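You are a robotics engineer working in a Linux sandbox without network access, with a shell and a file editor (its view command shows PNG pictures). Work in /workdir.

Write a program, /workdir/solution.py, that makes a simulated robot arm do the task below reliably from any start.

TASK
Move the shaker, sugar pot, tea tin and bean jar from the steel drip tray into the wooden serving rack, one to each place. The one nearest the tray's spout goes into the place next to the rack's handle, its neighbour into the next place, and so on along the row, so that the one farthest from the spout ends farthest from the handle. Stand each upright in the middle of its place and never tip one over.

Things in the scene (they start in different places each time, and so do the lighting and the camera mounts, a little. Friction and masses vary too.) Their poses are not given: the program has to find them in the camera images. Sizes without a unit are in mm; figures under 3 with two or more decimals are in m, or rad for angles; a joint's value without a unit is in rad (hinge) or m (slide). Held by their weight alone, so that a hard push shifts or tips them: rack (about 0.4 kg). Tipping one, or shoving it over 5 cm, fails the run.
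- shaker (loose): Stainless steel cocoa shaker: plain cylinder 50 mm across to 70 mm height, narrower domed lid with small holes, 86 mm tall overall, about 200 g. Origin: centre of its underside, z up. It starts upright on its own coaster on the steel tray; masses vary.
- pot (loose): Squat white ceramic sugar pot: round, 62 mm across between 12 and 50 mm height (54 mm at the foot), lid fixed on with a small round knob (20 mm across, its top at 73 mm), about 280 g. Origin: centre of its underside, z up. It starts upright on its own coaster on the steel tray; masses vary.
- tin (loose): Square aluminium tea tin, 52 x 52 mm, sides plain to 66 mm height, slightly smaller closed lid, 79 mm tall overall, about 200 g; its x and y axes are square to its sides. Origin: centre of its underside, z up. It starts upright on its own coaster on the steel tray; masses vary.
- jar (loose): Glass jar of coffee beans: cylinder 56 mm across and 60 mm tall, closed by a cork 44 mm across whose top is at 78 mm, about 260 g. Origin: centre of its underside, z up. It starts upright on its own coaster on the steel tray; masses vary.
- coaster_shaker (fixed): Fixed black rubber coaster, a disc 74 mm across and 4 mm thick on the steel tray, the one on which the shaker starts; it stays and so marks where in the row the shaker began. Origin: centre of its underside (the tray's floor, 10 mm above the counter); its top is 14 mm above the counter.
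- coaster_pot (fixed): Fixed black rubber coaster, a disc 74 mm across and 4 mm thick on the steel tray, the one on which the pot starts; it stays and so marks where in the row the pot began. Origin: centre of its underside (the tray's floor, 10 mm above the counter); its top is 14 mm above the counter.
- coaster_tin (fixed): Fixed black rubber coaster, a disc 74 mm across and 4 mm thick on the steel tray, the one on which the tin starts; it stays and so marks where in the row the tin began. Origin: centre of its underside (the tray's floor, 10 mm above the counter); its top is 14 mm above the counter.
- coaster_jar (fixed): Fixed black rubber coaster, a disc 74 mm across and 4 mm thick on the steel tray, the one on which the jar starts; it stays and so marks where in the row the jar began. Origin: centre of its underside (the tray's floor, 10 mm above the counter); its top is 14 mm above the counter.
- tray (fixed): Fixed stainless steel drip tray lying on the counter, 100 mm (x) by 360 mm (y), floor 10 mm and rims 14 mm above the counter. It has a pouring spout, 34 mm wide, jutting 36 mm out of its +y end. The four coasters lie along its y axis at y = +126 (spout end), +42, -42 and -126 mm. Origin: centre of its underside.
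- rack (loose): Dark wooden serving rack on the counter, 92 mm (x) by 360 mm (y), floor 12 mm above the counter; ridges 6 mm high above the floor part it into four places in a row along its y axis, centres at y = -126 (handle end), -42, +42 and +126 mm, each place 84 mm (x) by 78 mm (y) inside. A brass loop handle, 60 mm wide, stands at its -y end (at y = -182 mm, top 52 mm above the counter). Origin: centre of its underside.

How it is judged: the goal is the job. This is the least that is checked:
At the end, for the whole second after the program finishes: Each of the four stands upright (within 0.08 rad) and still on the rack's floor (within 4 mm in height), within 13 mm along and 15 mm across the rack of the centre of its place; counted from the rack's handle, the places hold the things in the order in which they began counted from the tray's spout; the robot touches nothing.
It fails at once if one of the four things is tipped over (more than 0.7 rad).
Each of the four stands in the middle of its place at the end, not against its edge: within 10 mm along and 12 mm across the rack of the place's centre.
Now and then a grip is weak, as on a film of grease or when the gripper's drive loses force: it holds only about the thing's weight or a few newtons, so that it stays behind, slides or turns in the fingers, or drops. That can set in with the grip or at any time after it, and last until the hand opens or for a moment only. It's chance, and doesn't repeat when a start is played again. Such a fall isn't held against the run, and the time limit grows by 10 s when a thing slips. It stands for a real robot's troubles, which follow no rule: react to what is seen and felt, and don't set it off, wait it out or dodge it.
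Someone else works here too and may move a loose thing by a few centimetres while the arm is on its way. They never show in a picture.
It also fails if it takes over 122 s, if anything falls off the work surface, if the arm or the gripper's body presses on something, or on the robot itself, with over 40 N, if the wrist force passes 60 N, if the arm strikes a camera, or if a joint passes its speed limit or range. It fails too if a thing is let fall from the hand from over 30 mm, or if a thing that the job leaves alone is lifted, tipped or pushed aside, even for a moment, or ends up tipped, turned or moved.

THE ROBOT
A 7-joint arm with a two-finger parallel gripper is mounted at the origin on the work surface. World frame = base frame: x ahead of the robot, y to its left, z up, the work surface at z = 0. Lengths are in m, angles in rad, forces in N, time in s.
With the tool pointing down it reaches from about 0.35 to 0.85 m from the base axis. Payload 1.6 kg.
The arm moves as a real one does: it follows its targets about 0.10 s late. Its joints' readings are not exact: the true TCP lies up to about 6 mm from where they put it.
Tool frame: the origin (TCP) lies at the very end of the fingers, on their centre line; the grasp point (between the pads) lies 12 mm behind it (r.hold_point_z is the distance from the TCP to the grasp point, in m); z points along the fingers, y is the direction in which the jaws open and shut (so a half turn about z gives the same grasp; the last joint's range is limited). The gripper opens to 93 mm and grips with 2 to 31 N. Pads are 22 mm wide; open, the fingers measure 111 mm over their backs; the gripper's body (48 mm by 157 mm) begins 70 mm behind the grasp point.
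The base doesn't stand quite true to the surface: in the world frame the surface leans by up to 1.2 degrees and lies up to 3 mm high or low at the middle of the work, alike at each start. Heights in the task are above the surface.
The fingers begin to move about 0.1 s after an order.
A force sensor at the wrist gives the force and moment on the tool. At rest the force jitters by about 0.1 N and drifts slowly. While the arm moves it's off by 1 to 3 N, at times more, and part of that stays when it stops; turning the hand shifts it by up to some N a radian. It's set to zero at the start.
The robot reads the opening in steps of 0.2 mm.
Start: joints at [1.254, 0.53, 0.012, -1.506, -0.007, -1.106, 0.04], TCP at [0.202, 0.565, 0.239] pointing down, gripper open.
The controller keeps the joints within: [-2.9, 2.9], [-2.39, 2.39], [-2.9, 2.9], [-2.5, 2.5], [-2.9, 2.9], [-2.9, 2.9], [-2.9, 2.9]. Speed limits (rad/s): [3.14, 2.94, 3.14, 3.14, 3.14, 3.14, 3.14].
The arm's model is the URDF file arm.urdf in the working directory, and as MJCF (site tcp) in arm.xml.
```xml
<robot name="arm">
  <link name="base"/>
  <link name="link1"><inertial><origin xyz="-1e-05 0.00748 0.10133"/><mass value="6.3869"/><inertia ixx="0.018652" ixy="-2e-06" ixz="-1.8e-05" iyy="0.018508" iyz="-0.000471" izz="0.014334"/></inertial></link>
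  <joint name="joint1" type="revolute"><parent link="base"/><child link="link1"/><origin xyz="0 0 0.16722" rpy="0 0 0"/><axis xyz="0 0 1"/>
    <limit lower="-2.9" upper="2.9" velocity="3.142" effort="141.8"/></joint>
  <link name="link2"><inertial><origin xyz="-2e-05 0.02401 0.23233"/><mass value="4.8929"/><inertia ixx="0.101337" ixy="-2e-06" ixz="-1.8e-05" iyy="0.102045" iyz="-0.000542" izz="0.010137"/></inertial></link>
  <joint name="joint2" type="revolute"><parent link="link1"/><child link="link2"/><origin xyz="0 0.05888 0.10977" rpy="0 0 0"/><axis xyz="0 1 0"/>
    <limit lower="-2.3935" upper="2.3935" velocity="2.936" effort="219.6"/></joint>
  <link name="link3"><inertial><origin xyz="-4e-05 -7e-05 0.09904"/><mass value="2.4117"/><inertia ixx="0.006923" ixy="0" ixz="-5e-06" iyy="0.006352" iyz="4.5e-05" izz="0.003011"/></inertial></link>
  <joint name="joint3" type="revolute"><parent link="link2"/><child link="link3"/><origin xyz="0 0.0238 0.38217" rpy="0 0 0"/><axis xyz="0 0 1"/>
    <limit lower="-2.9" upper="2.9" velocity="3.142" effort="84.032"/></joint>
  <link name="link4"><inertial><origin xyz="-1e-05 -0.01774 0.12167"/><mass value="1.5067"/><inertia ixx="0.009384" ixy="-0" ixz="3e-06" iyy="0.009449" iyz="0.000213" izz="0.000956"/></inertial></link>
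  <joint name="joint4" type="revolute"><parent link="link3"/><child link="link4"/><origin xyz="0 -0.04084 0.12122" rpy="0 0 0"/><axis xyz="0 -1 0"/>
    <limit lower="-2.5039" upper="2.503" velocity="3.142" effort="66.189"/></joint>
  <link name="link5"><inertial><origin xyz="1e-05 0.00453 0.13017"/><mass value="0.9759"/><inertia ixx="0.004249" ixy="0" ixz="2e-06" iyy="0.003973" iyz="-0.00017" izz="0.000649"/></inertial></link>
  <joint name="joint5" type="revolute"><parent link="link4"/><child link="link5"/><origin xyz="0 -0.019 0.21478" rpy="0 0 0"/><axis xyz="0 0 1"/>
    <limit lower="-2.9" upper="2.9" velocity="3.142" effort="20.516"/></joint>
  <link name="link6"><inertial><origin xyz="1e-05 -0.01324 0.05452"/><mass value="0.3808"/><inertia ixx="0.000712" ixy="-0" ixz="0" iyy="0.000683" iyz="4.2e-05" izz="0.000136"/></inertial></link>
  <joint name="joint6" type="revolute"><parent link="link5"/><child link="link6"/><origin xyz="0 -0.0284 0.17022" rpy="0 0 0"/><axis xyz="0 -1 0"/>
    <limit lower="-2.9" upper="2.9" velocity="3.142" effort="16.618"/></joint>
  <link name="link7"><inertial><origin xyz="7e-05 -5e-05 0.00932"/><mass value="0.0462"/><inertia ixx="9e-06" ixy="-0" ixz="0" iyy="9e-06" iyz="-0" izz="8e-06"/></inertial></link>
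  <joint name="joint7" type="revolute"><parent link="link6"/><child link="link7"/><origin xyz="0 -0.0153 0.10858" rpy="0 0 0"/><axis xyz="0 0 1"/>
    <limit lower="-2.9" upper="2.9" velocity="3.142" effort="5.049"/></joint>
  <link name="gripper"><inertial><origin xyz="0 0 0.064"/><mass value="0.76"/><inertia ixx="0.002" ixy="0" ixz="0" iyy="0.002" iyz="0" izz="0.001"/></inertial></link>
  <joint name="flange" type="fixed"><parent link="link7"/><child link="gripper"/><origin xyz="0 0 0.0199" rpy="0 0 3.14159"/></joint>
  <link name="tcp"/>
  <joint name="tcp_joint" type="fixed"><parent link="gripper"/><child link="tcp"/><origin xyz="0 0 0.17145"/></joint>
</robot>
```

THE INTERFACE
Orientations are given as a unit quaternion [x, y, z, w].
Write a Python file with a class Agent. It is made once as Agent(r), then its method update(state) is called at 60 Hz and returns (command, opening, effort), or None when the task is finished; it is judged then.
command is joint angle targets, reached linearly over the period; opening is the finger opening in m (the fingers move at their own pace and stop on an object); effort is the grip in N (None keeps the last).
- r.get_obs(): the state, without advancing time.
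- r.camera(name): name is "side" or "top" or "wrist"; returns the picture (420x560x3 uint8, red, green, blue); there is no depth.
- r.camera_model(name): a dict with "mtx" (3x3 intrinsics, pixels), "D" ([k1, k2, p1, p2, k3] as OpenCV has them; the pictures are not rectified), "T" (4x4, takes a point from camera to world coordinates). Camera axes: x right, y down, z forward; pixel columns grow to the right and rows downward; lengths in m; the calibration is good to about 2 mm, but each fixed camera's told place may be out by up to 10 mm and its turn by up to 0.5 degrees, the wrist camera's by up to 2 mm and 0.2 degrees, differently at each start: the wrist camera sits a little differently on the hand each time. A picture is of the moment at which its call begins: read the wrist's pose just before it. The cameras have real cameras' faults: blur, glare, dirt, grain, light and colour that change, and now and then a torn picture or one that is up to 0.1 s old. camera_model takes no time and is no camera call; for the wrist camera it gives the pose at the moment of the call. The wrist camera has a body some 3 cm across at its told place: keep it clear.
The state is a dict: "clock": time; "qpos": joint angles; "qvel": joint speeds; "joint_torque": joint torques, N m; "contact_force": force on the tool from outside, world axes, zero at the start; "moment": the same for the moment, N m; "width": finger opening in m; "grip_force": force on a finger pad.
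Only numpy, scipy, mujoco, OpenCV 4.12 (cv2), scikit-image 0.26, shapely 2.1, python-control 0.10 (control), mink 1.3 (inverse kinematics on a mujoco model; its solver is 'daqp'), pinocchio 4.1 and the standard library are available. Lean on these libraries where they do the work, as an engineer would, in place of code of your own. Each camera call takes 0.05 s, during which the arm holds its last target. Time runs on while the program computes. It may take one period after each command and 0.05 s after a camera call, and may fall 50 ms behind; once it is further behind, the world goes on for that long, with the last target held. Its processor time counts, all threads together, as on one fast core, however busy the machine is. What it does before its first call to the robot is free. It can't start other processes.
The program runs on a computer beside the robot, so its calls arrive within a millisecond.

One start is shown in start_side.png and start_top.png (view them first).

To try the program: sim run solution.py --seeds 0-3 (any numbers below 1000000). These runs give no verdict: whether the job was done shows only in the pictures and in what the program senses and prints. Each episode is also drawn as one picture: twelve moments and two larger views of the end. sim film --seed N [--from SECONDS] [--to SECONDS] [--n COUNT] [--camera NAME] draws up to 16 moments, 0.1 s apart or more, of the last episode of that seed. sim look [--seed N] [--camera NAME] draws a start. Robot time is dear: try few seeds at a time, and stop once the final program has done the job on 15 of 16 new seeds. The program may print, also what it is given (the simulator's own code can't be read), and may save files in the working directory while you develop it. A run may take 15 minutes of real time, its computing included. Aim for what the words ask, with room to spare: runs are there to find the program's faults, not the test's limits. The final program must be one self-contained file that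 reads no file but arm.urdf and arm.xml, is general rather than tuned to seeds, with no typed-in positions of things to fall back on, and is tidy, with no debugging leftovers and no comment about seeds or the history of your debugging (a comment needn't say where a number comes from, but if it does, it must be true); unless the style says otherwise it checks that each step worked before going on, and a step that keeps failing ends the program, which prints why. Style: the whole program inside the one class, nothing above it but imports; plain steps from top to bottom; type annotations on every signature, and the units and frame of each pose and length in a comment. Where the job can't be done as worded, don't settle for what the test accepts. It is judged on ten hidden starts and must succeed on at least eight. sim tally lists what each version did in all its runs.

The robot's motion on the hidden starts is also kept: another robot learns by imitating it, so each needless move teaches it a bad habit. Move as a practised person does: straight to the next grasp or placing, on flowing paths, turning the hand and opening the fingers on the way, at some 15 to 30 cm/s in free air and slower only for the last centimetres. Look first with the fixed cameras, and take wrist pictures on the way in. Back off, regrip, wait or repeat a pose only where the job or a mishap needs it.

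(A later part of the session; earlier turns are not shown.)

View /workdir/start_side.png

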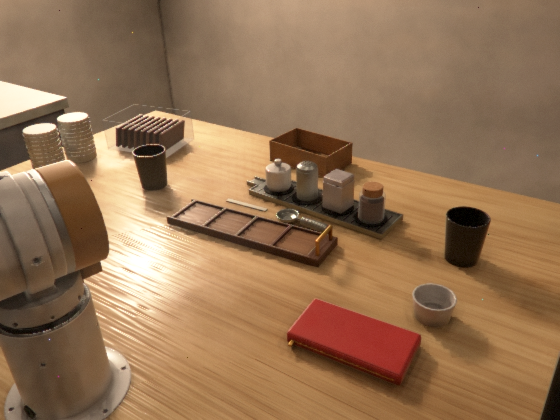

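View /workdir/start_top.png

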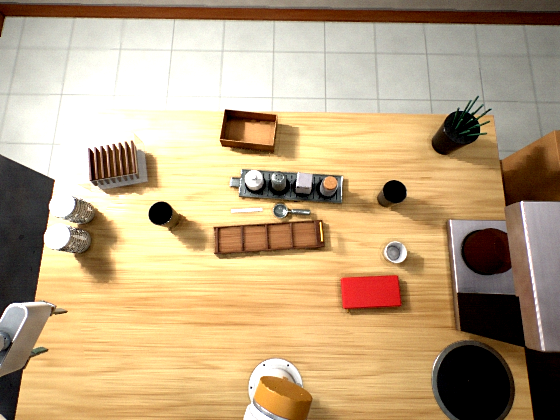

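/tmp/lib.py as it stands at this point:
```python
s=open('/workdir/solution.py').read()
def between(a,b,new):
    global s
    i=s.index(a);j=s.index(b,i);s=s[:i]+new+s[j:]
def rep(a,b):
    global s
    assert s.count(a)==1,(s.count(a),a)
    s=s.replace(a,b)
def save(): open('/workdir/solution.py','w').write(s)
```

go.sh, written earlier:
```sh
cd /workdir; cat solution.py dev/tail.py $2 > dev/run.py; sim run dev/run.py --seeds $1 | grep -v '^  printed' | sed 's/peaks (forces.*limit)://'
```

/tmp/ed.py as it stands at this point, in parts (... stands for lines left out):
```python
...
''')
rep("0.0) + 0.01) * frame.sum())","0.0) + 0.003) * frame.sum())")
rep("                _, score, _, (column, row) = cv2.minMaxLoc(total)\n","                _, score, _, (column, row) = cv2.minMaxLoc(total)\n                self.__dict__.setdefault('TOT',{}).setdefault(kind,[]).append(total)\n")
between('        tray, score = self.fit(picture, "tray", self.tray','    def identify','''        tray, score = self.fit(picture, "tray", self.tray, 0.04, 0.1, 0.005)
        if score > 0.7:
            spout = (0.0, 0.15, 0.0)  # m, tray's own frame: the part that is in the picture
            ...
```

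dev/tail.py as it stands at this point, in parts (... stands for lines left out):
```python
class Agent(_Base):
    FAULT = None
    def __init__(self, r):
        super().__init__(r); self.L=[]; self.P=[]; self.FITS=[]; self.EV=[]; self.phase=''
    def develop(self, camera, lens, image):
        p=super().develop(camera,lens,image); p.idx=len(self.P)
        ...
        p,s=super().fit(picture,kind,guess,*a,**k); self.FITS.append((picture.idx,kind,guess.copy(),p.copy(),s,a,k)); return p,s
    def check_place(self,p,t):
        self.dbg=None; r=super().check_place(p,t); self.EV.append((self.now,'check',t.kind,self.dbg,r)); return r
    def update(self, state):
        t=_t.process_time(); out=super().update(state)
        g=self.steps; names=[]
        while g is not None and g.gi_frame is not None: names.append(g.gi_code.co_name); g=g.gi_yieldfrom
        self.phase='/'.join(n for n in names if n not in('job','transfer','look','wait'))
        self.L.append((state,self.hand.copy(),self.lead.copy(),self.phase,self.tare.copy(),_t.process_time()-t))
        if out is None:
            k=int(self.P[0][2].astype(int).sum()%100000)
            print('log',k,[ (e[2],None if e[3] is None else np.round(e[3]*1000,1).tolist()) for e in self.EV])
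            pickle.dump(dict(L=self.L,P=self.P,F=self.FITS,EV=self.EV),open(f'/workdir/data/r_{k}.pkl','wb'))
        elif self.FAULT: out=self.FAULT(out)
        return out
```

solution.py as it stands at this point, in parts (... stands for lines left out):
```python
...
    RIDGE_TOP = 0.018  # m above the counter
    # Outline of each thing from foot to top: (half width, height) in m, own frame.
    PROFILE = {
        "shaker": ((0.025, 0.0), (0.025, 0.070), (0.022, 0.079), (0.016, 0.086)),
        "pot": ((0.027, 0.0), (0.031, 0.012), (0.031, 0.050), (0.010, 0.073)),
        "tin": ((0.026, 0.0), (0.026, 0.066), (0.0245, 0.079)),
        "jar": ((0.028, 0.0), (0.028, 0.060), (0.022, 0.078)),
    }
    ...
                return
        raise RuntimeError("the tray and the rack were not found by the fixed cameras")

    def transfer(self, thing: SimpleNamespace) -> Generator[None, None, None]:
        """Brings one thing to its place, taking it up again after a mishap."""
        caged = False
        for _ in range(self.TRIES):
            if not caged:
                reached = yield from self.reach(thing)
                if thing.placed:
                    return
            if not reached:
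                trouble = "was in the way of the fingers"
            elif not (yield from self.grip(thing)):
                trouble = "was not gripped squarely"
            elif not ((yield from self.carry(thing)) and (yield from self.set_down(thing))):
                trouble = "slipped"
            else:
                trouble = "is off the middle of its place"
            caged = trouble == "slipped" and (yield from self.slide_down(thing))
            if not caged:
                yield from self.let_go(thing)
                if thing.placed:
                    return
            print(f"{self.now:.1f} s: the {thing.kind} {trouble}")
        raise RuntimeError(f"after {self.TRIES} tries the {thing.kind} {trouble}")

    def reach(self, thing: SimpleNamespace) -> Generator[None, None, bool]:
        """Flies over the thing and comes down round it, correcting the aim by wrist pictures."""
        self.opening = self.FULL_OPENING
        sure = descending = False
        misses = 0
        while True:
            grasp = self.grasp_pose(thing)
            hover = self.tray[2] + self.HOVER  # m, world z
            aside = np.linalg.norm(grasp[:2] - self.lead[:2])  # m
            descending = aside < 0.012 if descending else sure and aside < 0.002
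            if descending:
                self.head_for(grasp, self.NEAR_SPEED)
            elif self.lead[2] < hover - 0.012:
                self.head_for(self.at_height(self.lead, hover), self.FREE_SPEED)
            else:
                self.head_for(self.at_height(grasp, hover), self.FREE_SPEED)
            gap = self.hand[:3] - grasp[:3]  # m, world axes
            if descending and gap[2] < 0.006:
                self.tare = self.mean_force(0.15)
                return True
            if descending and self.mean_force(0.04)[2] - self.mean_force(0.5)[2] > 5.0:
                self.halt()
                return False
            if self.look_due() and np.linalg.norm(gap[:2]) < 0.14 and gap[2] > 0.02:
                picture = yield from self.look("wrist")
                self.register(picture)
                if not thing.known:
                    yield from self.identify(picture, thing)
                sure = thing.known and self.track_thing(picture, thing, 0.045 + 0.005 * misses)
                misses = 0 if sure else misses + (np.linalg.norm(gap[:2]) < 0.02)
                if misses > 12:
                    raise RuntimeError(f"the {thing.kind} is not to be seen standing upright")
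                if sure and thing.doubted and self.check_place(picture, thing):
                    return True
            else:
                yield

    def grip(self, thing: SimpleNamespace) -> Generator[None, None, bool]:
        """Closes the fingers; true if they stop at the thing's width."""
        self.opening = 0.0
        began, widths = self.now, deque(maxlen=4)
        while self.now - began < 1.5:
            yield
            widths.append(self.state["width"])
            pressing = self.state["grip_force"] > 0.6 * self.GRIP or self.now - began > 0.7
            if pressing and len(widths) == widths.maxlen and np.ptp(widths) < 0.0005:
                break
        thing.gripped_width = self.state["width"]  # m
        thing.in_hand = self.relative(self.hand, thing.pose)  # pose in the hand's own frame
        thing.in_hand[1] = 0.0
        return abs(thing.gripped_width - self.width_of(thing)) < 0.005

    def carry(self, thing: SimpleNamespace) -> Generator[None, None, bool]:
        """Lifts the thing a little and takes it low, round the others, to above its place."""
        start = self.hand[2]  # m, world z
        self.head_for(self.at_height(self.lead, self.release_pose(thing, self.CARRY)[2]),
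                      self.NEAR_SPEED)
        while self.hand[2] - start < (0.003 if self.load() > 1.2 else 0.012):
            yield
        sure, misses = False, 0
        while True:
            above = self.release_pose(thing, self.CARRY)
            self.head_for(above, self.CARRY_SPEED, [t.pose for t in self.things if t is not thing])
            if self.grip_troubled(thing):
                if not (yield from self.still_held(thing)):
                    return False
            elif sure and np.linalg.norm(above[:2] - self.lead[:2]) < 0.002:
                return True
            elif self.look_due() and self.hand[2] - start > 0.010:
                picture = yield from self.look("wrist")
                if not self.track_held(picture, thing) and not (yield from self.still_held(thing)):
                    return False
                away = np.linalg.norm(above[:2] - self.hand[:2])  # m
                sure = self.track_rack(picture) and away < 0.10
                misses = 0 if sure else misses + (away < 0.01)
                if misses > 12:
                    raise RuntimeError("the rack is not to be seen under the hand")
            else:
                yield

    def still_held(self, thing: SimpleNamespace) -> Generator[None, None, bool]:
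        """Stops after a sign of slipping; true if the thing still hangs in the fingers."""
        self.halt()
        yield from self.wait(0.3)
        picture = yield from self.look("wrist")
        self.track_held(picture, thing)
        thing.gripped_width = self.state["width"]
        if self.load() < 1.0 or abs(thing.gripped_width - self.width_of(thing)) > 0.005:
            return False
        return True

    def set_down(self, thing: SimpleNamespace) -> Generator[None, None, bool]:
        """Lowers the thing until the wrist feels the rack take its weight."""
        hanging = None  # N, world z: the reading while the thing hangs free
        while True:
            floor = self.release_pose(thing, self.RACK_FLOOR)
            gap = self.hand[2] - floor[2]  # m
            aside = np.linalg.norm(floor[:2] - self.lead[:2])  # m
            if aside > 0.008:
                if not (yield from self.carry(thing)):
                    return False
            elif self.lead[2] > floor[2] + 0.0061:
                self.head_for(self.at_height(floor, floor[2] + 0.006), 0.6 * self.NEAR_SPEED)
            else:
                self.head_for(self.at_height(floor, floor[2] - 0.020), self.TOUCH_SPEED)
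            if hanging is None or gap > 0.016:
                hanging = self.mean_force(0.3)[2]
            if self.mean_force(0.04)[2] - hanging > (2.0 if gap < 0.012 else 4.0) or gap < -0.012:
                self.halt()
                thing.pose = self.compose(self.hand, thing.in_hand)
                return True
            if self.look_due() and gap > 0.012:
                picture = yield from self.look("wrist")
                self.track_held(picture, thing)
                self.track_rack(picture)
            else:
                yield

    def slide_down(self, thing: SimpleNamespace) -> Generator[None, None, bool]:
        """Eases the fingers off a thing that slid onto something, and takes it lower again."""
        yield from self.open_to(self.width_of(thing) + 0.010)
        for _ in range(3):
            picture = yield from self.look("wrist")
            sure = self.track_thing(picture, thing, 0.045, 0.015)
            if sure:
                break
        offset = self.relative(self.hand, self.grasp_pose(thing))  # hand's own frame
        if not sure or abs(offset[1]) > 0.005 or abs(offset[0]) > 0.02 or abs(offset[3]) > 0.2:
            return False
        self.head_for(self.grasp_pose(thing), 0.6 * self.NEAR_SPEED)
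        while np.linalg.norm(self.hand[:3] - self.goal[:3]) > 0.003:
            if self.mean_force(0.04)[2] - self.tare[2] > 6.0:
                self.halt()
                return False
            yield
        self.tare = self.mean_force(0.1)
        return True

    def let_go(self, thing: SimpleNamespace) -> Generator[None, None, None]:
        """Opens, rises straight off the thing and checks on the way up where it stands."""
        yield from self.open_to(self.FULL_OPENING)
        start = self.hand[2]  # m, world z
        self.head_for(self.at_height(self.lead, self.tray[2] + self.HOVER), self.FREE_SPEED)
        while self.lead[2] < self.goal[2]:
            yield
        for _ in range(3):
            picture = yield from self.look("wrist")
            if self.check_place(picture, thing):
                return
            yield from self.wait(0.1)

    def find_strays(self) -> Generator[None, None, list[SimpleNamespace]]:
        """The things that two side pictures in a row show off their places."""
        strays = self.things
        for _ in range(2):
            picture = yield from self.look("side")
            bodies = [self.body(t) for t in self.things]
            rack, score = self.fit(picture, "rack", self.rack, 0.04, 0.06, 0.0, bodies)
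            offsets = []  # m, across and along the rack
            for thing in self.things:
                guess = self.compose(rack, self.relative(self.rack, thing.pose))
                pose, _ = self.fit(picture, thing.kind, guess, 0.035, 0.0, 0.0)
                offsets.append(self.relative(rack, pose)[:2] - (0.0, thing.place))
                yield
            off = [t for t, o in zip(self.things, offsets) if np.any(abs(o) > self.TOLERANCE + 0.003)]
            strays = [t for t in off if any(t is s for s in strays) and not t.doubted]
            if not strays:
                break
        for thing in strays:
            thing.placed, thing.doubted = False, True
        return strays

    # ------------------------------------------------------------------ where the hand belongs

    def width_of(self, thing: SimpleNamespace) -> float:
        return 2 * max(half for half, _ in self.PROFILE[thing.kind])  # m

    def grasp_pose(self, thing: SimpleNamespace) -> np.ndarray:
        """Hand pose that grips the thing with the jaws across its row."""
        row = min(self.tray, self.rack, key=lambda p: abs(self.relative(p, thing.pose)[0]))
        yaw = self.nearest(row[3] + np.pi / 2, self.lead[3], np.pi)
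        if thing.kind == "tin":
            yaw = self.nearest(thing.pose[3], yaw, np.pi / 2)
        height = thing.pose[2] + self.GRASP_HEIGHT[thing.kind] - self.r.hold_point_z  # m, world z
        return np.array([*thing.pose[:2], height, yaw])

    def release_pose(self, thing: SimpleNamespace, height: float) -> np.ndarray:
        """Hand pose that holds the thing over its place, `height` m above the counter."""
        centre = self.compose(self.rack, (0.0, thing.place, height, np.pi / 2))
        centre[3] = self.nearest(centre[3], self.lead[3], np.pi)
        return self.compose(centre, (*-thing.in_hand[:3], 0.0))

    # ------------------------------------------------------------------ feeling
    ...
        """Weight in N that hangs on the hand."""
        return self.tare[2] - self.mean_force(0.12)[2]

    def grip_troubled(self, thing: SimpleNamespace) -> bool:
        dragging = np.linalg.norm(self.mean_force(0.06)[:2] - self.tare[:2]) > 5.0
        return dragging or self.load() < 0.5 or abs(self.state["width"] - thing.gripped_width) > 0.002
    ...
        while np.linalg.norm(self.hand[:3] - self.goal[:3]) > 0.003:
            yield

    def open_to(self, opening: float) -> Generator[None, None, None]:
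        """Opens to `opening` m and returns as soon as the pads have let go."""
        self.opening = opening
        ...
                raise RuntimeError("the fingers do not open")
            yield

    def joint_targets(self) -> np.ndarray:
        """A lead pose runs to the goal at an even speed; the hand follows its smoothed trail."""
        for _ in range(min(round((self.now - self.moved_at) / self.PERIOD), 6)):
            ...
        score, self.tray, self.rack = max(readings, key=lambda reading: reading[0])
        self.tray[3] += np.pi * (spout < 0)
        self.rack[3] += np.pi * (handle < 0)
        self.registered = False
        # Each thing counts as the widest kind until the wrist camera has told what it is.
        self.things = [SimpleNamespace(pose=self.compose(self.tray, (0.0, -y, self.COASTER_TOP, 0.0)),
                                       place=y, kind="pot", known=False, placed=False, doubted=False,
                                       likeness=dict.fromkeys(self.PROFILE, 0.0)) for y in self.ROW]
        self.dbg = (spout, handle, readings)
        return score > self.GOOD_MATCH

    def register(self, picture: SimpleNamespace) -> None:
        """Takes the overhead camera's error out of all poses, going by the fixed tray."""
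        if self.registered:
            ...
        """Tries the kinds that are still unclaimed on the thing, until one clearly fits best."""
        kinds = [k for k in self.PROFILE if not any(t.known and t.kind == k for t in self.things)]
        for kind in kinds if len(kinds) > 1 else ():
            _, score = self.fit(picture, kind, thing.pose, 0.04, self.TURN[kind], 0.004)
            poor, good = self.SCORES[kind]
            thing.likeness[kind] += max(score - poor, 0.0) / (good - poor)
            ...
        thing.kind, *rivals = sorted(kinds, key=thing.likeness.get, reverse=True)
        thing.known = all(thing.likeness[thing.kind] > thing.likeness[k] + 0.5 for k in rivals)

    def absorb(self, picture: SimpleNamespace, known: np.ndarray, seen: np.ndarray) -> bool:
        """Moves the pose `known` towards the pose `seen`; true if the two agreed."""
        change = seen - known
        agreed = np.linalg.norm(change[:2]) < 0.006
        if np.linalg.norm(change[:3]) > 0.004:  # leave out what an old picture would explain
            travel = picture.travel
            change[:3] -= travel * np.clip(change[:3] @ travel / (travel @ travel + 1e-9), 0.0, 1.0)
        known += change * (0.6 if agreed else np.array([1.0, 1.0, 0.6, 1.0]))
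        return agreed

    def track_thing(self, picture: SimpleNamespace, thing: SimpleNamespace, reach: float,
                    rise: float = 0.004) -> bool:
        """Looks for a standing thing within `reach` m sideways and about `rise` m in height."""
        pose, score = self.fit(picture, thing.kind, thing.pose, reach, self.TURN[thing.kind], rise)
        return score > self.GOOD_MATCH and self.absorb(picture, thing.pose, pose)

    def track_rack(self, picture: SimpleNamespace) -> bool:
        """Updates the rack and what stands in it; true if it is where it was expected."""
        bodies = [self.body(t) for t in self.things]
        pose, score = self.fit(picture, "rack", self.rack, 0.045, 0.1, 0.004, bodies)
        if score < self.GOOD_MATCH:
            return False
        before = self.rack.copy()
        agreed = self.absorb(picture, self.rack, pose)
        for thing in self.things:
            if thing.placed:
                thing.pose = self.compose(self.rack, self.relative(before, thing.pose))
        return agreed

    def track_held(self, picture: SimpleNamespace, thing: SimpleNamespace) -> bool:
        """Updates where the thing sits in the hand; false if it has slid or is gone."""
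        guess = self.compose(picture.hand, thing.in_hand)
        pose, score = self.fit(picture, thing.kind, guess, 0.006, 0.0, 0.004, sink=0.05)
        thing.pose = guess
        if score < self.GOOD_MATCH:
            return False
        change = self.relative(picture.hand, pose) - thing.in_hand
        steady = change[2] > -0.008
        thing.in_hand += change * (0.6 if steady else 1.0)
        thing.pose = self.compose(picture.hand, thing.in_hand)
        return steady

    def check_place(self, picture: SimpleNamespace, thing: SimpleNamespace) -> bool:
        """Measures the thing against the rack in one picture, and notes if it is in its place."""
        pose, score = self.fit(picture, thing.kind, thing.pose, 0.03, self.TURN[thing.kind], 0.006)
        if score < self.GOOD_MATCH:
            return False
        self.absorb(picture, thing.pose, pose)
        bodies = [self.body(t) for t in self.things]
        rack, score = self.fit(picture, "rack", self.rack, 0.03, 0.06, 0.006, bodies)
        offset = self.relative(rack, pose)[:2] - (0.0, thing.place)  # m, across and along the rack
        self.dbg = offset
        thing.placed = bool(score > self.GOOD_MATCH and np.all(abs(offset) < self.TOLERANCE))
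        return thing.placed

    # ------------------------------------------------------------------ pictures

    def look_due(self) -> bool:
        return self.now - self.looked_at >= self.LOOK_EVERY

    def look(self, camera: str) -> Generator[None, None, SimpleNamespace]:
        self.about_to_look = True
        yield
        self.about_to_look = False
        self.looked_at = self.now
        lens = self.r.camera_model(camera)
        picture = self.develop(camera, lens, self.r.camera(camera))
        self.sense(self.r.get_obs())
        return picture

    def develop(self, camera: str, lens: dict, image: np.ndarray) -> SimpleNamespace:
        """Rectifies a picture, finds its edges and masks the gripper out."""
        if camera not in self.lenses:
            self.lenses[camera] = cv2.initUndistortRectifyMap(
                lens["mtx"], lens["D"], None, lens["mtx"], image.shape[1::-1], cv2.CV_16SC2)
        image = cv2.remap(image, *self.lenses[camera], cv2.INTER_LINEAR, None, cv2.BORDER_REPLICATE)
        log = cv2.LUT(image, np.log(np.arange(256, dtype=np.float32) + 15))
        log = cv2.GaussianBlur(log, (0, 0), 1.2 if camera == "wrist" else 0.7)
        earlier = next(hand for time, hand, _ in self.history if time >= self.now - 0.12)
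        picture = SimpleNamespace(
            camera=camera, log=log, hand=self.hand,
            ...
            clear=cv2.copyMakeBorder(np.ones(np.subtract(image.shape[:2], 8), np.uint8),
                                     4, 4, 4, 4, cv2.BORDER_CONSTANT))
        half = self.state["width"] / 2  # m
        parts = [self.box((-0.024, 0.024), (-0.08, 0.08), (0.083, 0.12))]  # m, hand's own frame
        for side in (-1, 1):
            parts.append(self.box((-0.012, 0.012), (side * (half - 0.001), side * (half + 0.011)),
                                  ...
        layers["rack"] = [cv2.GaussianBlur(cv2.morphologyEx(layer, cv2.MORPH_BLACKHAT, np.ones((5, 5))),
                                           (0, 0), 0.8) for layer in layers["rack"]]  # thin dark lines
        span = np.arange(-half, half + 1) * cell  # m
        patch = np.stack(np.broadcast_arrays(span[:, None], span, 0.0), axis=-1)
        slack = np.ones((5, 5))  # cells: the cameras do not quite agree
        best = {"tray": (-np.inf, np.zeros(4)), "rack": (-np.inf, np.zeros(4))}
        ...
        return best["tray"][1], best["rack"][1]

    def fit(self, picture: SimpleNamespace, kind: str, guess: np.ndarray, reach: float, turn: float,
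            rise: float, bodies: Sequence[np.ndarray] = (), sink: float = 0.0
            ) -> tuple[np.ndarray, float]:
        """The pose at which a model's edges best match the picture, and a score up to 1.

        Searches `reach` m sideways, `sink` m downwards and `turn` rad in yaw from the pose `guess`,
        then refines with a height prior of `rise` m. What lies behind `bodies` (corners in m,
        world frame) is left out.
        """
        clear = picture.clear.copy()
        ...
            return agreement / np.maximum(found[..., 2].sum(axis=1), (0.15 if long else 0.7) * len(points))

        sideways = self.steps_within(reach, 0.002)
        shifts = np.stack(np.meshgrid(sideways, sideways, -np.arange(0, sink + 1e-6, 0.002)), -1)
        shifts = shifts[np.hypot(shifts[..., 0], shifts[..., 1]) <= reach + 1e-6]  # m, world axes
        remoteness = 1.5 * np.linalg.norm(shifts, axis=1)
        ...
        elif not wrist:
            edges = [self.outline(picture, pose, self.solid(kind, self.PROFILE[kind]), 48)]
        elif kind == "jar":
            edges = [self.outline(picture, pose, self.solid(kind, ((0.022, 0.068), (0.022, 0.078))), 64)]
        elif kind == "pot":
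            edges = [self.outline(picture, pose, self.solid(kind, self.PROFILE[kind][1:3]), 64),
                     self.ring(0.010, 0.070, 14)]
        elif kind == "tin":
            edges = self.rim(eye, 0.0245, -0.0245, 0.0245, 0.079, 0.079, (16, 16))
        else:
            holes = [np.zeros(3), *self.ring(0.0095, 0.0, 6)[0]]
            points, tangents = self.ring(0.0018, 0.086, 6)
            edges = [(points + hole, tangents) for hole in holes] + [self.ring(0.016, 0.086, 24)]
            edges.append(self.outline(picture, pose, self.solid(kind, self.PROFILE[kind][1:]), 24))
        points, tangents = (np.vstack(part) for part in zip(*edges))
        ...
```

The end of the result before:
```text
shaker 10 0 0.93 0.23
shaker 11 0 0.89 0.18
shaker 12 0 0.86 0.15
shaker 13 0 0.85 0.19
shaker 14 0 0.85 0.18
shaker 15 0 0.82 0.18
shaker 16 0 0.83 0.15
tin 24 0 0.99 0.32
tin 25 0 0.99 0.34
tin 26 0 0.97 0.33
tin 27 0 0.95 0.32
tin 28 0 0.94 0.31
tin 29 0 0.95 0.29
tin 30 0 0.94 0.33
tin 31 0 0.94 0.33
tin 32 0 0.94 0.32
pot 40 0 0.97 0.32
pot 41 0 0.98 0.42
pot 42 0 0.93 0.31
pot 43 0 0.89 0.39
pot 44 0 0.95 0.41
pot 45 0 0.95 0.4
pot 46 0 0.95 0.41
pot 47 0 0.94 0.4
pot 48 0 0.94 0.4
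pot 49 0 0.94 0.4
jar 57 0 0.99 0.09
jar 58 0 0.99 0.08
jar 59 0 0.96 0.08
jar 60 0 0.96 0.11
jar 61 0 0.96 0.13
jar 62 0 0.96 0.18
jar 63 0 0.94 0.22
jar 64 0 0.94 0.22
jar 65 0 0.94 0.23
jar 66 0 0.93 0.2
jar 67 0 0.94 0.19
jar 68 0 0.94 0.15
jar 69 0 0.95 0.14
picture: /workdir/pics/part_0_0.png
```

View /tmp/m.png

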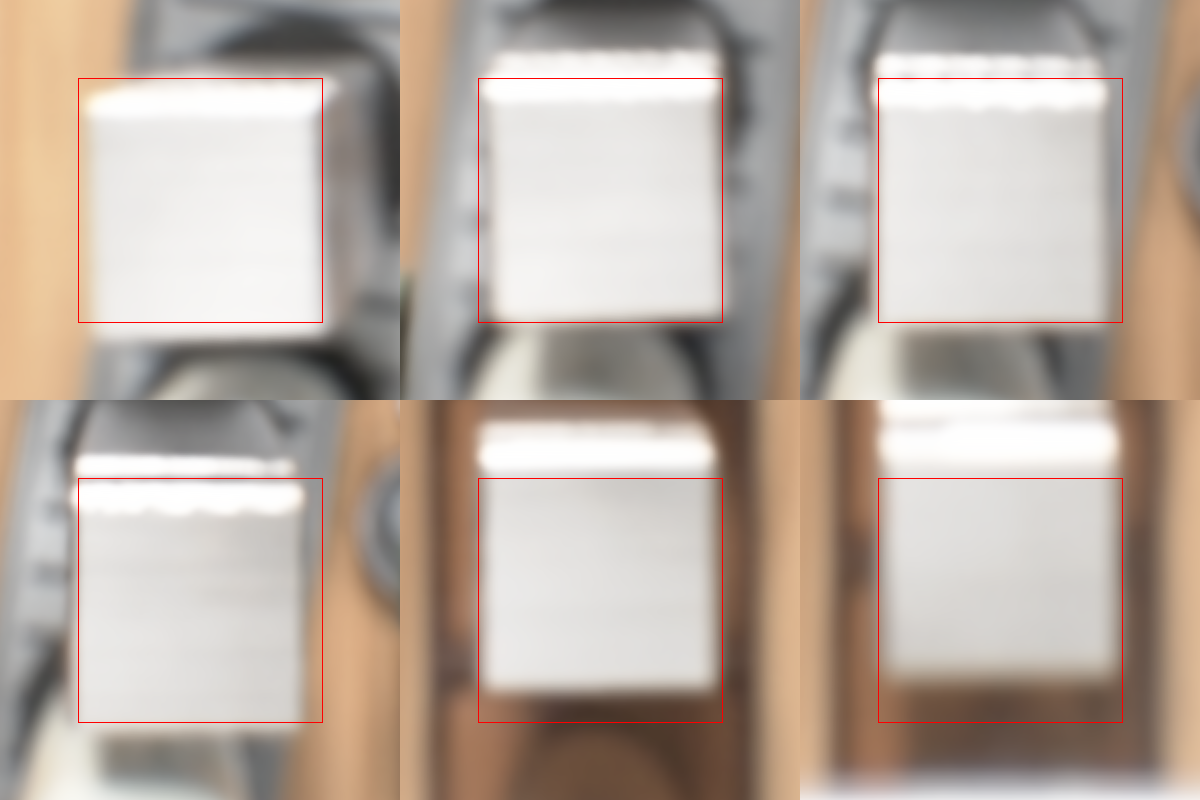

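```bash
cd /workdir; cat > /tmp/a.py <<'E'
import sys;sys.path.insert(0,'/workdir')
import numpy as np,pickle,glob
src=open('solution.py').read()
def mk(*reps):
    s=src
    for a,b in reps:
        assert a in s,a;s=s.replace(a,b)
    g={};exec(s,g);return g['Agent'](None)
A=mk();items=[]
for f in sorted(glob.glob('data/p1_*')):
    D=pickle.load(open(f,'rb'));A.history.clear();A.sense(D['pics'][0][4])
    A.read_scene([A.develop(p[0],p[2],p[3]) for p in D['pics'][:2]])
    for n,tag,cm,img,o in [p for p in D['pics'] if p[1][:4]=='tray']:
        A.sense(o);pic=A.develop(n,cm,img);p,sc=A.fit(pic,'tray',A.tray,.045,.1,.005)
        R={k:A.fit(pic,k,A.compose(p,(0,float(tag[4:]),.014,0)),.04,A.TURN[k],.004) for k in A.PROFILE}
        k=max(R,key=lambda k:(R[k][1]-A.SCORES[k][0])/np.diff(A.SCORES[k]));g=R[k][0];g[2]=p[2]+.014;items.append((k,pic,g))
def ev(kind,*reps):
    a=mk(*reps);r=[]
    for k,pic,g in items:
        if k==kind:
            p,s=a.fit(pic,k,g,.008,a.TURN[k],.001);q,_=a.fit(pic,k,p,.002,0,.01);r.append((s,(q[2]-g[2])*1000))
    r=np.array(r);print(kind,[b for _,b in reps],r[:,0].round(2),r[:,0].mean().round(3),'dz',r[:,1].mean().round(1),r[:,1].std().round(1))
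for h in(.0215,.0225,.023,.0235,.0245):ev('tin',('0.0245, -0.0245, 0.0245, 0.079',f'{h}, -{h}, {h}, 0.079'))
for h in(.009,.0095,.01):ev('shaker',('ring(0.0095',f'ring({h}'))
for h in(.014,.015,.016,.017):ev('shaker',('ring(0.016',f'ring({h}'))
for h in(.0014,.0018,.0022):ev('shaker',('ring(0.0018',f'ring({h}'))
for h in(.060,.064,.068,.072,.076):ev('jar',('(0.022, 0.068)',f'(0.022, {h})'))
for h in(.066,.068,.070,.072):ev('pot',('0.010, 0.070',f'0.010, {h}'))
for h in(.012,.025,.04):ev('pot',('(0.031, 0.012)',f'(0.031, {h})'))
E
python /tmp/a.py
```

```text
tin ['0.0215, -0.0215, 0.0215, 0.079'] [0.91 0.84 0.75 0.74 0.87 0.48] 0.763 dz 7.0 3.8
tin ['0.0225, -0.0225, 0.0225, 0.079'] [0.91 0.86 0.87 0.8  0.93 0.75] 0.854 dz 0.3 3.4
tin ['0.023, -0.023, 0.023, 0.079'] [0.81 0.88 0.81 0.64 0.91 0.78] 0.806 dz -0.0 4.0
tin ['0.0235, -0.0235, 0.0235, 0.079'] [0.74 0.87 0.67 0.63 0.83 0.77] 0.751 dz -0.4 4.7
tin ['0.0245, -0.0245, 0.0245, 0.079'] [0.64 0.82 0.6  0.59 0.68 0.7 ] 0.675 dz -2.0 2.8
shaker ['ring(0.009'] [0.74 0.69 0.74 0.72 0.73 0.52] 0.689 dz -2.2 1.8
shaker ['ring(0.0095'] [0.71 0.67 0.71 0.69 0.7  0.48] 0.66 dz -5.5 2.1
shaker ['ring(0.01'] [0.64 0.59 0.62 0.59 0.58 0.38] 0.566 dz -6.3 2.5
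shaker ['ring(0.014'] [0.68 0.69 0.63 0.71 0.7  0.5 ] 0.651 dz -4.5 1.4
shaker ['ring(0.015'] [0.72 0.66 0.7  0.72 0.71 0.51] 0.67 dz -4.0 2.0
shaker ['ring(0.016'] [0.71 0.67 0.71 0.69 0.7  0.48] 0.66 dz -5.5 2.1
shaker ['ring(0.017'] [0.68 0.63 0.71 0.65 0.69 0.42] 0.63 dz -7.4 1.5
shaker ['ring(0.0014'] [0.7  0.68 0.69 0.67 0.65 0.42] 0.634 dz -3.8 2.3
shaker ['ring(0.0018'] [0.71 0.67 0.71 0.69 0.7  0.48] 0.66 dz -5.5 2.1
shaker ['ring(0.0022'] [0.72 0.64 0.69 0.66 0.68 0.49] 0.647 dz -3.7 2.5
jar ['(0.022, 0.06)'] [0.95 0.95 0.97 0.73 0.97 0.96] 0.921 dz -1.7 3.8
jar ['(0.022, 0.064)'] [0.93 0.95 0.96 0.77 0.97 0.97] 0.925 dz -0.1 3.7
jar ['(0.022, 0.068)'] [0.93 0.95 0.93 0.77 0.96 0.97] 0.916 dz 1.2 3.9
jar ['(0.022, 0.072)'] [0.91 0.95 0.93 0.77 0.94 0.95] 0.906 dz -0.6 4.6
jar ['(0.022, 0.076)'] [0.84 0.93 0.82 0.75 0.88 0.81] 0.839 dz -0.3 3.5
pot ['0.010, 0.066'] [0.93 0.9  0.94 0.77 0.9  0.88] 0.884 dz -0.5 1.8
pot ['0.010, 0.068'] [0.92 0.9  0.92 0.76 0.9  0.87] 0.876 dz -0.6 2.0
pot ['0.010, 0.07'] [0.89 0.88 0.91 0.75 0.88 0.84] 0.857 dz -1.0 2.1
pot ['0.010, 0.072'] [0.86 0.86 0.85 0.74 0.84 0.83] 0.83 dz -1.4 1.9
pot ['(0.031, 0.012)'] [0.89 0.88 0.91 0.75 0.88 0.84] 0.857 dz -1.0 2.1
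pot ['(0.031, 0.025)'] [0.9  0.87 0.92 0.79 0.88 0.84] 0.867 dz -0.6 2.1
pot ['(0.031, 0.04)'] [0.89 0.88 0.91 0.79 0.87 0.8 ] 0.855 dz -2.3 1.9
```

```bash
cd /workdir; cat > /tmp/ed.py <<'E'
from lib import *
rep('0.0245, -0.0245, 0.0245, 0.079','0.0225, -0.0225, 0.0225, 0.079');rep('(0.0245, 0.079))','(0.0225, 0.079))')
rep('ring(0.0095','ring(0.009');rep('ring(0.016','ring(0.015');rep('(0.016, 0.086)','(0.015, 0.086)');rep('(0.022, 0.068)','(0.022, 0.064)');rep('0.010, 0.070','0.010, 0.067')
between('    SCORES =','    HOVER','''    SCORES = {"shaker": (0.28, 0.65), "pot": (0.5, 0.85), "tin": (0.5, 0.8), "jar": (0.4, 0.9)}

''')
rep("return score > self.GOOD_MATCH\n","return score > 0.35\n")
between('    def transfer','    # ------------------------------------------------------------------ where the hand','''    def transfer(self, thing: SimpleNamespace) -> Generator[None, None, None]:
        """Brings one thing to its place, taking it up again after a mishap."""
        in_fingers = False
        for _ in range(self.TRIES):
            reached = in_fingers or (yield from self.reach(thing))
            if thing.placed:
                return
            in_fingers = put = False
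            if not reached:
                trouble = "was in the way of the fingers"
            elif not (yield from self.grip(thing)):
                trouble = "was not gripped firmly"
                in_fingers = yield from self.slide_down(thing)
            elif not (put := (yield from self.carry(thing)) and (yield from self.set_down(thing))):
                trouble = "slipped"
                in_fingers = yield from self.slide_down(thing)
            else:
                trouble = "was not seen in the middle of its place"
            if not in_fingers:
                yield from self.let_go(thing, put)
                if thing.placed:
                    return
            print(f"{self.now:.1f} s: the {thing.kind} {trouble}")
        raise RuntimeError(f"after {self.TRIES} tries the {thing.kind} {trouble}")

    def reach(self, thing: SimpleNamespace) -> Generator[None, None, bool]:
        """Flies over the thing and comes down round it, correcting the aim by wrist pictures."""
        self.opening = self.FULL_OPENING
        sure = descending = False
        misses = 0
        while True:
            grasp = self.grasp_pose(thing)
            hover = self.tray[2] + self.HOVER  # m, world z
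            aside = np.linalg.norm(grasp[:2] - self.lead[:2])  # m
            descending = aside < 0.012 if descending else sure and aside < 0.004
            if descending:
                self.head_for(grasp, self.NEAR_SPEED)
            elif self.lead[2] < hover - 0.012:
                self.head_for(self.at_height(self.lead, hover), self.FREE_SPEED)
            else:
                self.head_for(self.at_height(grasp, hover), self.FREE_SPEED)
            away, above = np.linalg.norm(self.hand[:2] - grasp[:2]), self.hand[2] - grasp[2]  # m
            if descending and above < 0.007:
                self.tare = self.mean_force(0.2)
                return True
            if descending and self.mean_force(0.04)[2] - self.mean_force(0.5)[2] > 5.0:
                self.halt()
                return False
            if self.look_due() and away < 0.14 and above > 0.02:
                picture = yield from self.look("wrist")
                self.track_tray(picture)
                if not thing.known:
                    yield from self.identify(picture, thing)
                sure = thing.known and self.track_thing(picture, thing, 0.045 + 0.004 * misses)
                misses = 0 if sure else misses + (away < 0.02)
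                if misses > 15:
                    raise RuntimeError(f"the {thing.kind} is not to be seen standing upright")
                if sure and thing.released and self.check_place(picture, thing):
                    return True
            else:
                yield

    def grip(self, thing: SimpleNamespace) -> Generator[None, None, bool]:
        """Closes the fingers; true if they press firmly at the thing's width."""
        self.opening = 0.0
        began, widths = self.now, deque(maxlen=3)
        while self.now - began < 1.5:
            yield
            widths.append(self.state["width"])
            if (self.firm() or self.now - began > 0.6) and np.ptp(widths) < 0.0005:
                break
        thing.released = False
        thing.gripped_width = self.state["width"]  # m
        thing.in_hand = self.relative(self.hand, thing.pose) * (1, 0, 1, 1)  # pose, hand's own frame
        thing.slid, thing.lid = 0.0, None  # m down the fingers, and how its top looked at first
        return self.firm() and abs(thing.gripped_width - self.width_of(thing)) < 0.005

    def carry(self, thing: SimpleNamespace) -> Generator[None, None, bool]:
        """Lifts the thing a little and takes it low, round the others, to above its place."""
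        start = self.hand.copy()
        self.head_for(self.at_height(self.lead, self.release_pose(thing, self.CARRY)[2]),
                      self.NEAR_SPEED)
        if thing.lid is None:
            yield from self.wait(0.08)
            self.track_slip((yield from self.look("wrist")), thing)
            while self.hand[2] - start[2] < (0.003 if self.load() > 1.2 else 0.010):
                yield
        sure, misses = False, 0
        while True:
            above = self.release_pose(thing, self.CARRY)
            if self.lead[2] < above[2] - 0.006:
                self.head_for(self.at_height(self.lead, above[2]), self.NEAR_SPEED)
            else:
                others = [t.pose for t in self.things if t is not thing]
                self.head_for(above, self.CARRY_SPEED, others)
            thing.pose = self.held_pose(thing, self.hand)
            if np.linalg.norm(self.hand[:2] - start[:2]) < 0.015 and (
                    thing.slid > 0.004 or not self.firm()):
                return False
            if self.grip_troubled(thing):
                if not (yield from self.still_held(thing)):
                    return False
            elif sure and np.linalg.norm(above[:2] - self.lead[:2]) < 0.002:
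                return True
            elif self.look_due():
                picture = yield from self.look("wrist")
                if not self.track_slip(picture, thing) and not (yield from self.still_held(thing)):
                    return False
                away = np.linalg.norm(above[:2] - self.hand[:2])  # m
                sure = self.track_rack(picture) and away < 0.12
                misses = 0 if sure else misses + (away < 0.01)
                if misses > 15:
                    raise RuntimeError("the rack is not to be seen under the hand")
            else:
                yield

    def still_held(self, thing: SimpleNamespace) -> Generator[None, None, bool]:
        """Stops after a sign of slipping; true if the thing still hangs well in the fingers."""
        self.halt()
        yield from self.wait(0.35)
        self.track_slip((yield from self.look("wrist")), thing)
        thing.pose = self.held_pose(thing, self.hand)
        thing.gripped_width = self.state["width"]
        return (self.load() > 1.0 and thing.slid < 0.022
                and abs(thing.gripped_width - self.width_of(thing)) < 0.005)

    def set_down(self, thing: SimpleNamespace) -> Generator[None, None, bool]:
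        """Lowers the thing into its place until the wrist feels the rack take its weight."""
        hanging = self.mean_force(0.4)[2]  # N, world z
        while True:
            floor = self.release_pose(thing, self.RACK_FLOOR)
            gap = self.hand[2] - floor[2]  # m
            if np.linalg.norm(floor[:2] - self.lead[:2]) > 0.010:  # the rack has been moved
                if not (yield from self.carry(thing)):
                    return False
            elif self.lead[2] > floor[2] + 0.0061:
                self.head_for(self.at_height(floor, floor[2] + 0.006), 0.7 * self.NEAR_SPEED)
            else:
                self.head_for(self.at_height(floor, floor[2] - 0.025), self.TOUCH_SPEED)
            thing.pose = self.held_pose(thing, self.hand)
            if gap > 0.012:
                hanging = self.mean_force(0.4)[2]
                if self.grip_troubled(thing) and not (yield from self.still_held(thing)):
                    return False
            elif self.mean_force(0.03)[2] - hanging > 1.6 or gap < -0.016:
                self.halt()
                return True
            if self.look_due() and gap > 0.014:
                picture = yield from self.look("wrist")
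                self.track_slip(picture, thing)
                self.track_rack(picture)
            else:
                yield

    def slide_down(self, thing: SimpleNamespace) -> Generator[None, None, bool]:
        """Rests a badly held thing on what is below and runs the fingers down it for a new grip."""
        self.halt()
        if thing.lid is not None and self.load() > 1.0:
            rest = self.hand[2] - thing.pose[2] + self.standing(thing.pose)[2]  # m, world z
            self.head_for(self.at_height(self.hand, rest - 0.006), 1.5 * self.TOUCH_SPEED)
            while self.hand[2] > rest - 0.004 and self.mean_force(0.04)[2] < self.tare[2] - 0.3:
                yield
            self.halt()
        self.opening = self.width_of(thing) + 0.012
        yield from self.wait(0.25)
        for _ in range(4):
            if self.track_thing((yield from self.look("wrist")), thing, 0.03):
                break
        else:
            return False
        grasp = self.grasp_pose(thing)
        if thing.kind != "tin":
            grasp[3] = self.hand[3]
        if np.any(abs(self.relative(self.hand, grasp)) > (0.02, 0.006, 0.08, 0.2)):
            return False
        self.head_for(grasp, 0.7 * self.NEAR_SPEED)
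        while np.linalg.norm(self.hand[:3] - grasp[:3]) > 0.003:
            if self.mean_force(0.04)[2] - self.tare[2] > 6.0:
                self.halt()
                return False
            yield
        self.tare = self.mean_force(0.2)
        return True

    def let_go(self, thing: SimpleNamespace, put: bool) -> Generator[None, None, None]:
        """Opens and rises off the thing; if it was `put` down, checks its place in passing."""
        self.opening = self.FULL_OPENING
        began, free = self.now, min(self.state["width"] + 0.003, self.FULL_OPENING - 0.003)  # s, m
        while self.state["width"] < free:
            if self.now - began > 2.0:
                raise RuntimeError("the fingers do not open")
            yield
        thing.released = True
        hover = self.tray[2] + self.HOVER  # m, world z
        self.head_for(self.at_height(self.lead, hover), self.FREE_SPEED)
        while self.lead[2] < hover - 0.001:
            yield
        if not put:
            return
        for following in [t for t in self.things if t is not thing and not t.placed][:1]:
            self.head_for(self.at_height(self.grasp_pose(following), hover), self.FREE_SPEED)
        while self.hand[2] < hover - 0.045:
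            yield
        for _ in range(3):
            if self.check_place((yield from self.look("wrist")), thing):
                return

    def find_strays(self) -> Generator[None, None, list[SimpleNamespace]]:
        yield from self.settle()
        yield from self.look("side")
        yield from self.look("top")
        return []

''')
rep("return self.compose(centre, (*-thing.in_hand[:3], 0.0))",'''return self.compose(centre, (*-thing.in_hand[:3], 0.0)) + (0.0, 0.0, thing.slid, 0.0)

    def held_pose(self, thing: SimpleNamespace, hand: np.ndarray) -> np.ndarray:
        """The pose of the held thing when the hand is at the pose `hand`."""
        return self.compose(hand, thing.in_hand - (0.0, 0.0, thing.slid, 0.0))

    def standing(self, pose: np.ndarray) -> np.ndarray:
        """The pose brought down on to the tray, the rack or the counter, whichever is below."""
        for base, height in ((self.tray, self.COASTER_TOP), (self.rack, self.RACK_FLOOR)):
            if np.all(abs(self.relative(base, pose)[:2]) < (0.055, 0.185)):
                return self.at_height(pose, base[2] + height)
        return self.at_height(pose, (self.tray[2] + self.rack[2]) / 2)''')
rep("height = thing.pose[2] + self.GRASP_HEIGHT[thing.kind] - self.r.hold_point_z  # m, world z\n        return np.array([*thing.pose[:2], height, yaw])","height = self.GRASP_HEIGHT[thing.kind] - self.r.hold_point_z  # m, own frame\n        return np.array([*thing.pose[:2], self.standing(thing.pose)[2] + height, yaw])")
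rep('''    def grip_troubled''','''    def firm(self) -> bool:
        return self.state["grip_force"] > 0.6 * self.GRIP

    def grip_troubled''')
between('    def open_to','    def joint_targets','')
rep("        self.registered = False\n","        self.registered, self.rumour = False, np.zeros(4)\n")
rep("doubted=False","released=False")
between('    def register','    def identify','''    def track_tray(self, picture: SimpleNamespace) -> None:
        """Takes the fixed camera's error out of all poses; after that, follows the tray's height."""
        if self.registered:
            if abs(self.relative(self.tray, picture.hand)[0]) < 0.09 and abs(picture.travel[2]) < 0.004:
                tray, score = self.fit(picture, "tray", self.tray, 0.006, 0.0, 0.005)
                self.tray[2] += 0.5 * (tray[2] - self.tray[2]) * (score > 0.8)
            return
        tray, score = self.fit(picture, "tray", self.tray, 0.045, 0.1, 0.005)
        if score > 0.7:
            spout = (0.0, 0.15, 0.0)  # m, tray's own frame: the part that is in the picture
            error = self.place_points(tray, spout) - self.place_points(self.tray, spout)  # m, world
            self.registered = np.linalg.norm(error) < 0.004 and np.linalg.norm(picture.travel) < 0.02
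            self.rack[:3] += error
            for thing in self.things:
                if not thing.known:
                    thing.pose = self.compose(tray, self.relative(self.tray, thing.pose))
            self.tray = tray

''')
rep("self.fit(picture, kind, thing.pose, 0.04, self.TURN[kind], 0.004)","self.fit(picture, kind, self.standing(thing.pose), 0.04, self.TURN[kind], 0.002)")
between('    def absorb','    # ------------------------------------------------------------------ pictures','''    def absorb(self, picture: SimpleNamespace, known: np.ndarray, seen: np.ndarray) -> bool:
        """Moves the pose `known` towards the pose `seen`; true if the two agreed.

        What an old picture would explain is left out, and a jump counts once it is seen twice.
        """
        change, travel = seen - known, picture.travel
        if np.linalg.norm(change[:3]) > 0.004:
            change[:3] -= travel * np.clip(change[:3] @ travel / (travel @ travel + 1e-9), 0.0, 1.0)
        agreed = np.linalg.norm(change[:2]) < 0.010
        if agreed:
            known += 0.7 * change
        else:
            if np.linalg.norm(seen[:2] - self.rumour[:2]) < 0.006:
                known[:] = seen
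            self.looked_at = -np.inf
        self.rumour = seen
        return agreed

    def spot(self, picture: SimpleNamespace, thing: SimpleNamespace, reach: float) -> np.ndarray | None:
        """The pose of a standing thing if it is seen within `reach` m of where it should be."""
        pose, score = self.fit(picture, thing.kind, self.standing(thing.pose), reach,
                               self.TURN[thing.kind], 0.001 + abs(picture.travel[2]) / 4)
        return pose if score > self.SCORES[thing.kind][0] + 0.1 else None

    def track_thing(self, picture: SimpleNamespace, thing: SimpleNamespace, reach: float) -> bool:
        """Updates a standing thing; true if it is where it was expected."""
        pose = self.spot(picture, thing, reach)
        thing.pose = self.standing(thing.pose)
        agreed = pose is not None and self.absorb(picture, thing.pose, self.standing(pose))
        return agreed

    def track_rack(self, picture: SimpleNamespace) -> bool:
        """Updates the rack and what stands in it; true if it is where it was expected."""
        if abs(self.relative(self.rack, picture.hand)[0]) > 0.13:
            return False
        bodies = [self.body(t) for t in self.things]
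        pose, score = self.fit(picture, "rack", self.rack, 0.044, 0.1, 0.004, bodies)
        if score < 0.65:
            return False
        before = self.rack.copy()
        agreed = self.absorb(picture, self.rack, pose)
        for thing in self.things:
            if thing.placed:
                thing.pose = self.compose(self.rack, self.relative(before, thing.pose))
        return agreed

    def track_slip(self, picture: SimpleNamespace, thing: SimpleNamespace) -> bool:
        """Measures how far the held thing's top has sunk; false if it sinks fast or is gone."""
        top = thing.in_hand[2] + (0.060 if thing.kind == "pot" else self.PROFILE[thing.kind][-1][1])
        patch = self.box(np.arange(-0.012, 0.036, 0.001), self.steps_within(0.014, 0.002), (top,))
        slides = np.arange(0.0, 0.046, 0.001)  # m
        points = self.place_points(picture.hand, patch) - slides[:, None, None] * (0.0, 0.0, 1.0)
        looks = cv2.remap(picture.dy, self.project(picture, points), None, cv2.INTER_LINEAR)
        looks = (looks / np.hypot(looks, 0.02)).reshape(len(slides), -1)
        looks -= looks.mean(axis=1, keepdims=True)
        looks /= np.linalg.norm(looks, axis=1, keepdims=True) + 1e-9
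        if thing.lid is None:
            thing.lid = looks[0]
        likeness = looks @ thing.lid
        self.dbg2 = (slides[likeness.argmax()], likeness.max())
        if likeness.max() < 0.45:
            return False
        before, thing.slid = thing.slid, slides[likeness.argmax()]
        thing.pose = self.held_pose(thing, picture.hand)
        return thing.slid - before < 0.008 and thing.slid < 0.022

    def check_place(self, picture: SimpleNamespace, thing: SimpleNamespace) -> bool:
        """Measures the thing against the rack in one picture, and notes if it is in its place."""
        pose = self.spot(picture, thing, 0.03)
        if pose is None:
            return False
        bodies = [self.body(t) for t in self.things]
        rack, score = self.fit(picture, "rack", self.rack, 0.03, 0.066, 0.004, bodies)
        offset = self.relative(rack, pose)[:2] - (0.0, thing.place)  # m, across and along the rack
        self.dbg = offset
        thing.placed = bool(score > 0.6 and np.all(abs(offset) < self.TOLERANCE))
        return thing.placed

''')
rep('''            rise: float, bodies: Sequence[np.ndarray] = (), sink: float = 0.0
            ) -> tuple[np.ndarray, float]:''','''            rise: float, bodies: Sequence[np.ndarray] = ()) -> tuple[np.ndarray, float]:''')
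rep('''Searches `reach` m sideways, `sink` m downwards and `turn` rad in yaw from the pose `guess`,
        then refines with a height prior of `rise` m. What lies behind `bodies` (corners in m,
        world frame) is left out.''','''Searches `reach` m sideways and `turn` rad in yaw from the pose `guess`, then refines with a
        height prior of `rise` m. What lies behind `bodies` (corners in m, world frame) is left out.''')
rep("-np.arange(0, sink + 1e-6, 0.002)), -1)","0.0), axis=-1)")
rep("(-0.08, 0.08), (0.083, 0.12))]","(-0.08, 0.08), (0.0855, 0.12))]")
save()
E
python /tmp/ed.py
python - <<'E'
s=open('/workdir/dev/tail.py').read()
s=s.replace("t=_t.process_time(); out=super().update(state)","t=_t.process_time(); self.sense(state); self.history.pop(); H=self.hand.copy(); out=super().update(state)").replace("state,self.hand.copy(),","state,H,")
s=s.replace("    def update(","""    def track_slip(self,p,t):
        r=super().track_slip(p,t); self.SL.append((self.now,*self.dbg2)); return r
    def still_held(self,t):
        print(f'{self.now:.2f} HALT load {self.load():.1f} F',self.mean_force(.06)-self.tare,self.state['width'],self.state['grip_force'],self.dbg2); return (yield from super().still_held(t))
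    def update(""").replace("self.EV=[];","self.EV=[]; self.SL=[];").replace("EV=self.EV)","EV=self.EV,SL=self.SL)").replace("print('log',k,","print('log',k,'slip',np.round([max(s[1] for s in self.SL)*1000,min(s[2] for s in self.SL)],2) if self.SL else '',")
open('/workdir/dev/tail.py','w').write(s)
E
sh dev/go.sh 0-3
```

```text
seed 0: ran (23.1 s, 0.27 s of it while the program computed)
   {'wrist_N': 11.79, 'joint_speed': 0.27}
    Done: shaker, tin, pot, jar from the handle on.
    log 54370 slip [3.   0.76] [('shaker', [2.5, -2.8]), ('tin', [1.6, 1.9]), ('pot', [-1.1, -0.2]), ('jar', [1.4, 1.7])]
seed 1: ran (28.61 s, 0.23 s of it while the program computed)
   {'wrist_N': 44.11, 'joint_speed': 0.29}
    19.26 HALT load 2.6 F [ 0.08302537 -0.94908687 -2.47023217] 0.05187 24.998318552970886 (np.float64(0.0), np.float32(0.42358214))
    19.91 HALT load 2.3 F [ 0.39977768 -1.04055576 -2.44990547] 0.05187 24.998361468315125 (np.float64(0.0), np.float32(0.41579682))
    20.56 HALT load 2.4 F [ 0.41247906 -0.98806084 -2.29451723] 0.05187 24.998356103897095 (np.float64(0.0), np.float32(0.41038865))
    21.21 HALT load 2.5 F [ 0.29477285 -0.78668472 -2.75215065] 0.05187 24.998327493667603 (np.float64(0.0), np.float32(0.42228663))
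    21.88 HALT load 2.3 F [-0.03828347 -0.79807673 -2.18990089] 0.05187 24.998017251491547 (np.float64(0.0), np.float32(0.4020867))
    22.52 HALT load 2.2 F [ 0.71625126 -1.08481529 -2.10500795] 0.05187 24.998346269130707 (np.float64(0.0), np.float32(0.41272777))
    23.18 HALT load 2.6 F [ 0.68431338 -0.9579288  -2.73527869] 0.05187 24.998396337032318 (np.float64(0.0), np.float32(0.4247094))
    23.84 HALT load 2.4 F [-0.09032665 -0.80798449 -2.3967633 ] 0.05187 24.998170137405396 (np.float64(0.0), np.float32(0.43077165))
    24.49 HALT load 2.3 F [ 1.11211998 -0.82487261 -2.43914746] 0.05187 24.998338222503662 (np.float64(0.0), np.float32(0.42126602))
    25.16 HALT load 2.1 F [ 0.84878139 -0.90653023 -2.17294847] 0.05187 24.998262226581573 (np.float64(0.0), np.float32(0.43201444))
    Done: pot, shaker, jar, tin from the handle on.
    log 83654 slip [1.   0.35] [('pot', [-1.3, -2.9]), ('shaker', [-0.8, -3.8]), ('jar', [-1.1, -2.6]), ('tin', [-2.6, -1.1])]
seed 2: ran (24.67 s, 0.22 s of it while the program computed)
   {'wrist_N': 29.59, 'joint_speed': 0.28}; upsets: ['rack was moved 19 mm at 3.4 s']
    22.1 s: the tin was not seen in the middle of its place
    Done: jar, pot, shaker, tin from the handle on.
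    log 87618 slip [0.   0.86] [('jar', [0.9, 0.9]), ('pot', [-0.4, -0.5]), ('shaker', [-0.4, 0.2]), ('tin', [-1.4, -1.9]), ('tin', [-1.4, -0.5]), ('tin', [-1.3, -0.6]), ('tin', [2.6, -1.4]), ('tin', [2.3, -0.9])]
seed 3: ran (24.84 s, 0.19 s of it while the program computed)
   {'wrist_N': 34.54, 'joint_speed': 0.3}; upsets: ['rack was moved 25 mm at 2.3 s']
    Done: shaker, jar, pot, tin from the handle on.
    log 33635 slip [0.   0.84] [('shaker', [1.4, 1.3]), ('jar', [0.4, 2.1]), ('pot', [0.0, 0.1]), ('tin', [0.0, 7.2]), ('tin', [-0.7, 7.3]), ('tin', [-0.7, 2.5])]
seed 0 drawn, picture: /workdir/pics/film_35_0.png
seed 1 drawn, picture: /workdir/pics/film_35_1.png
seed 2 drawn, picture: /workdir/pics/film_35_2.png
seed 3 drawn, picture: /workdir/pics/film_35_3.png
4 run
```

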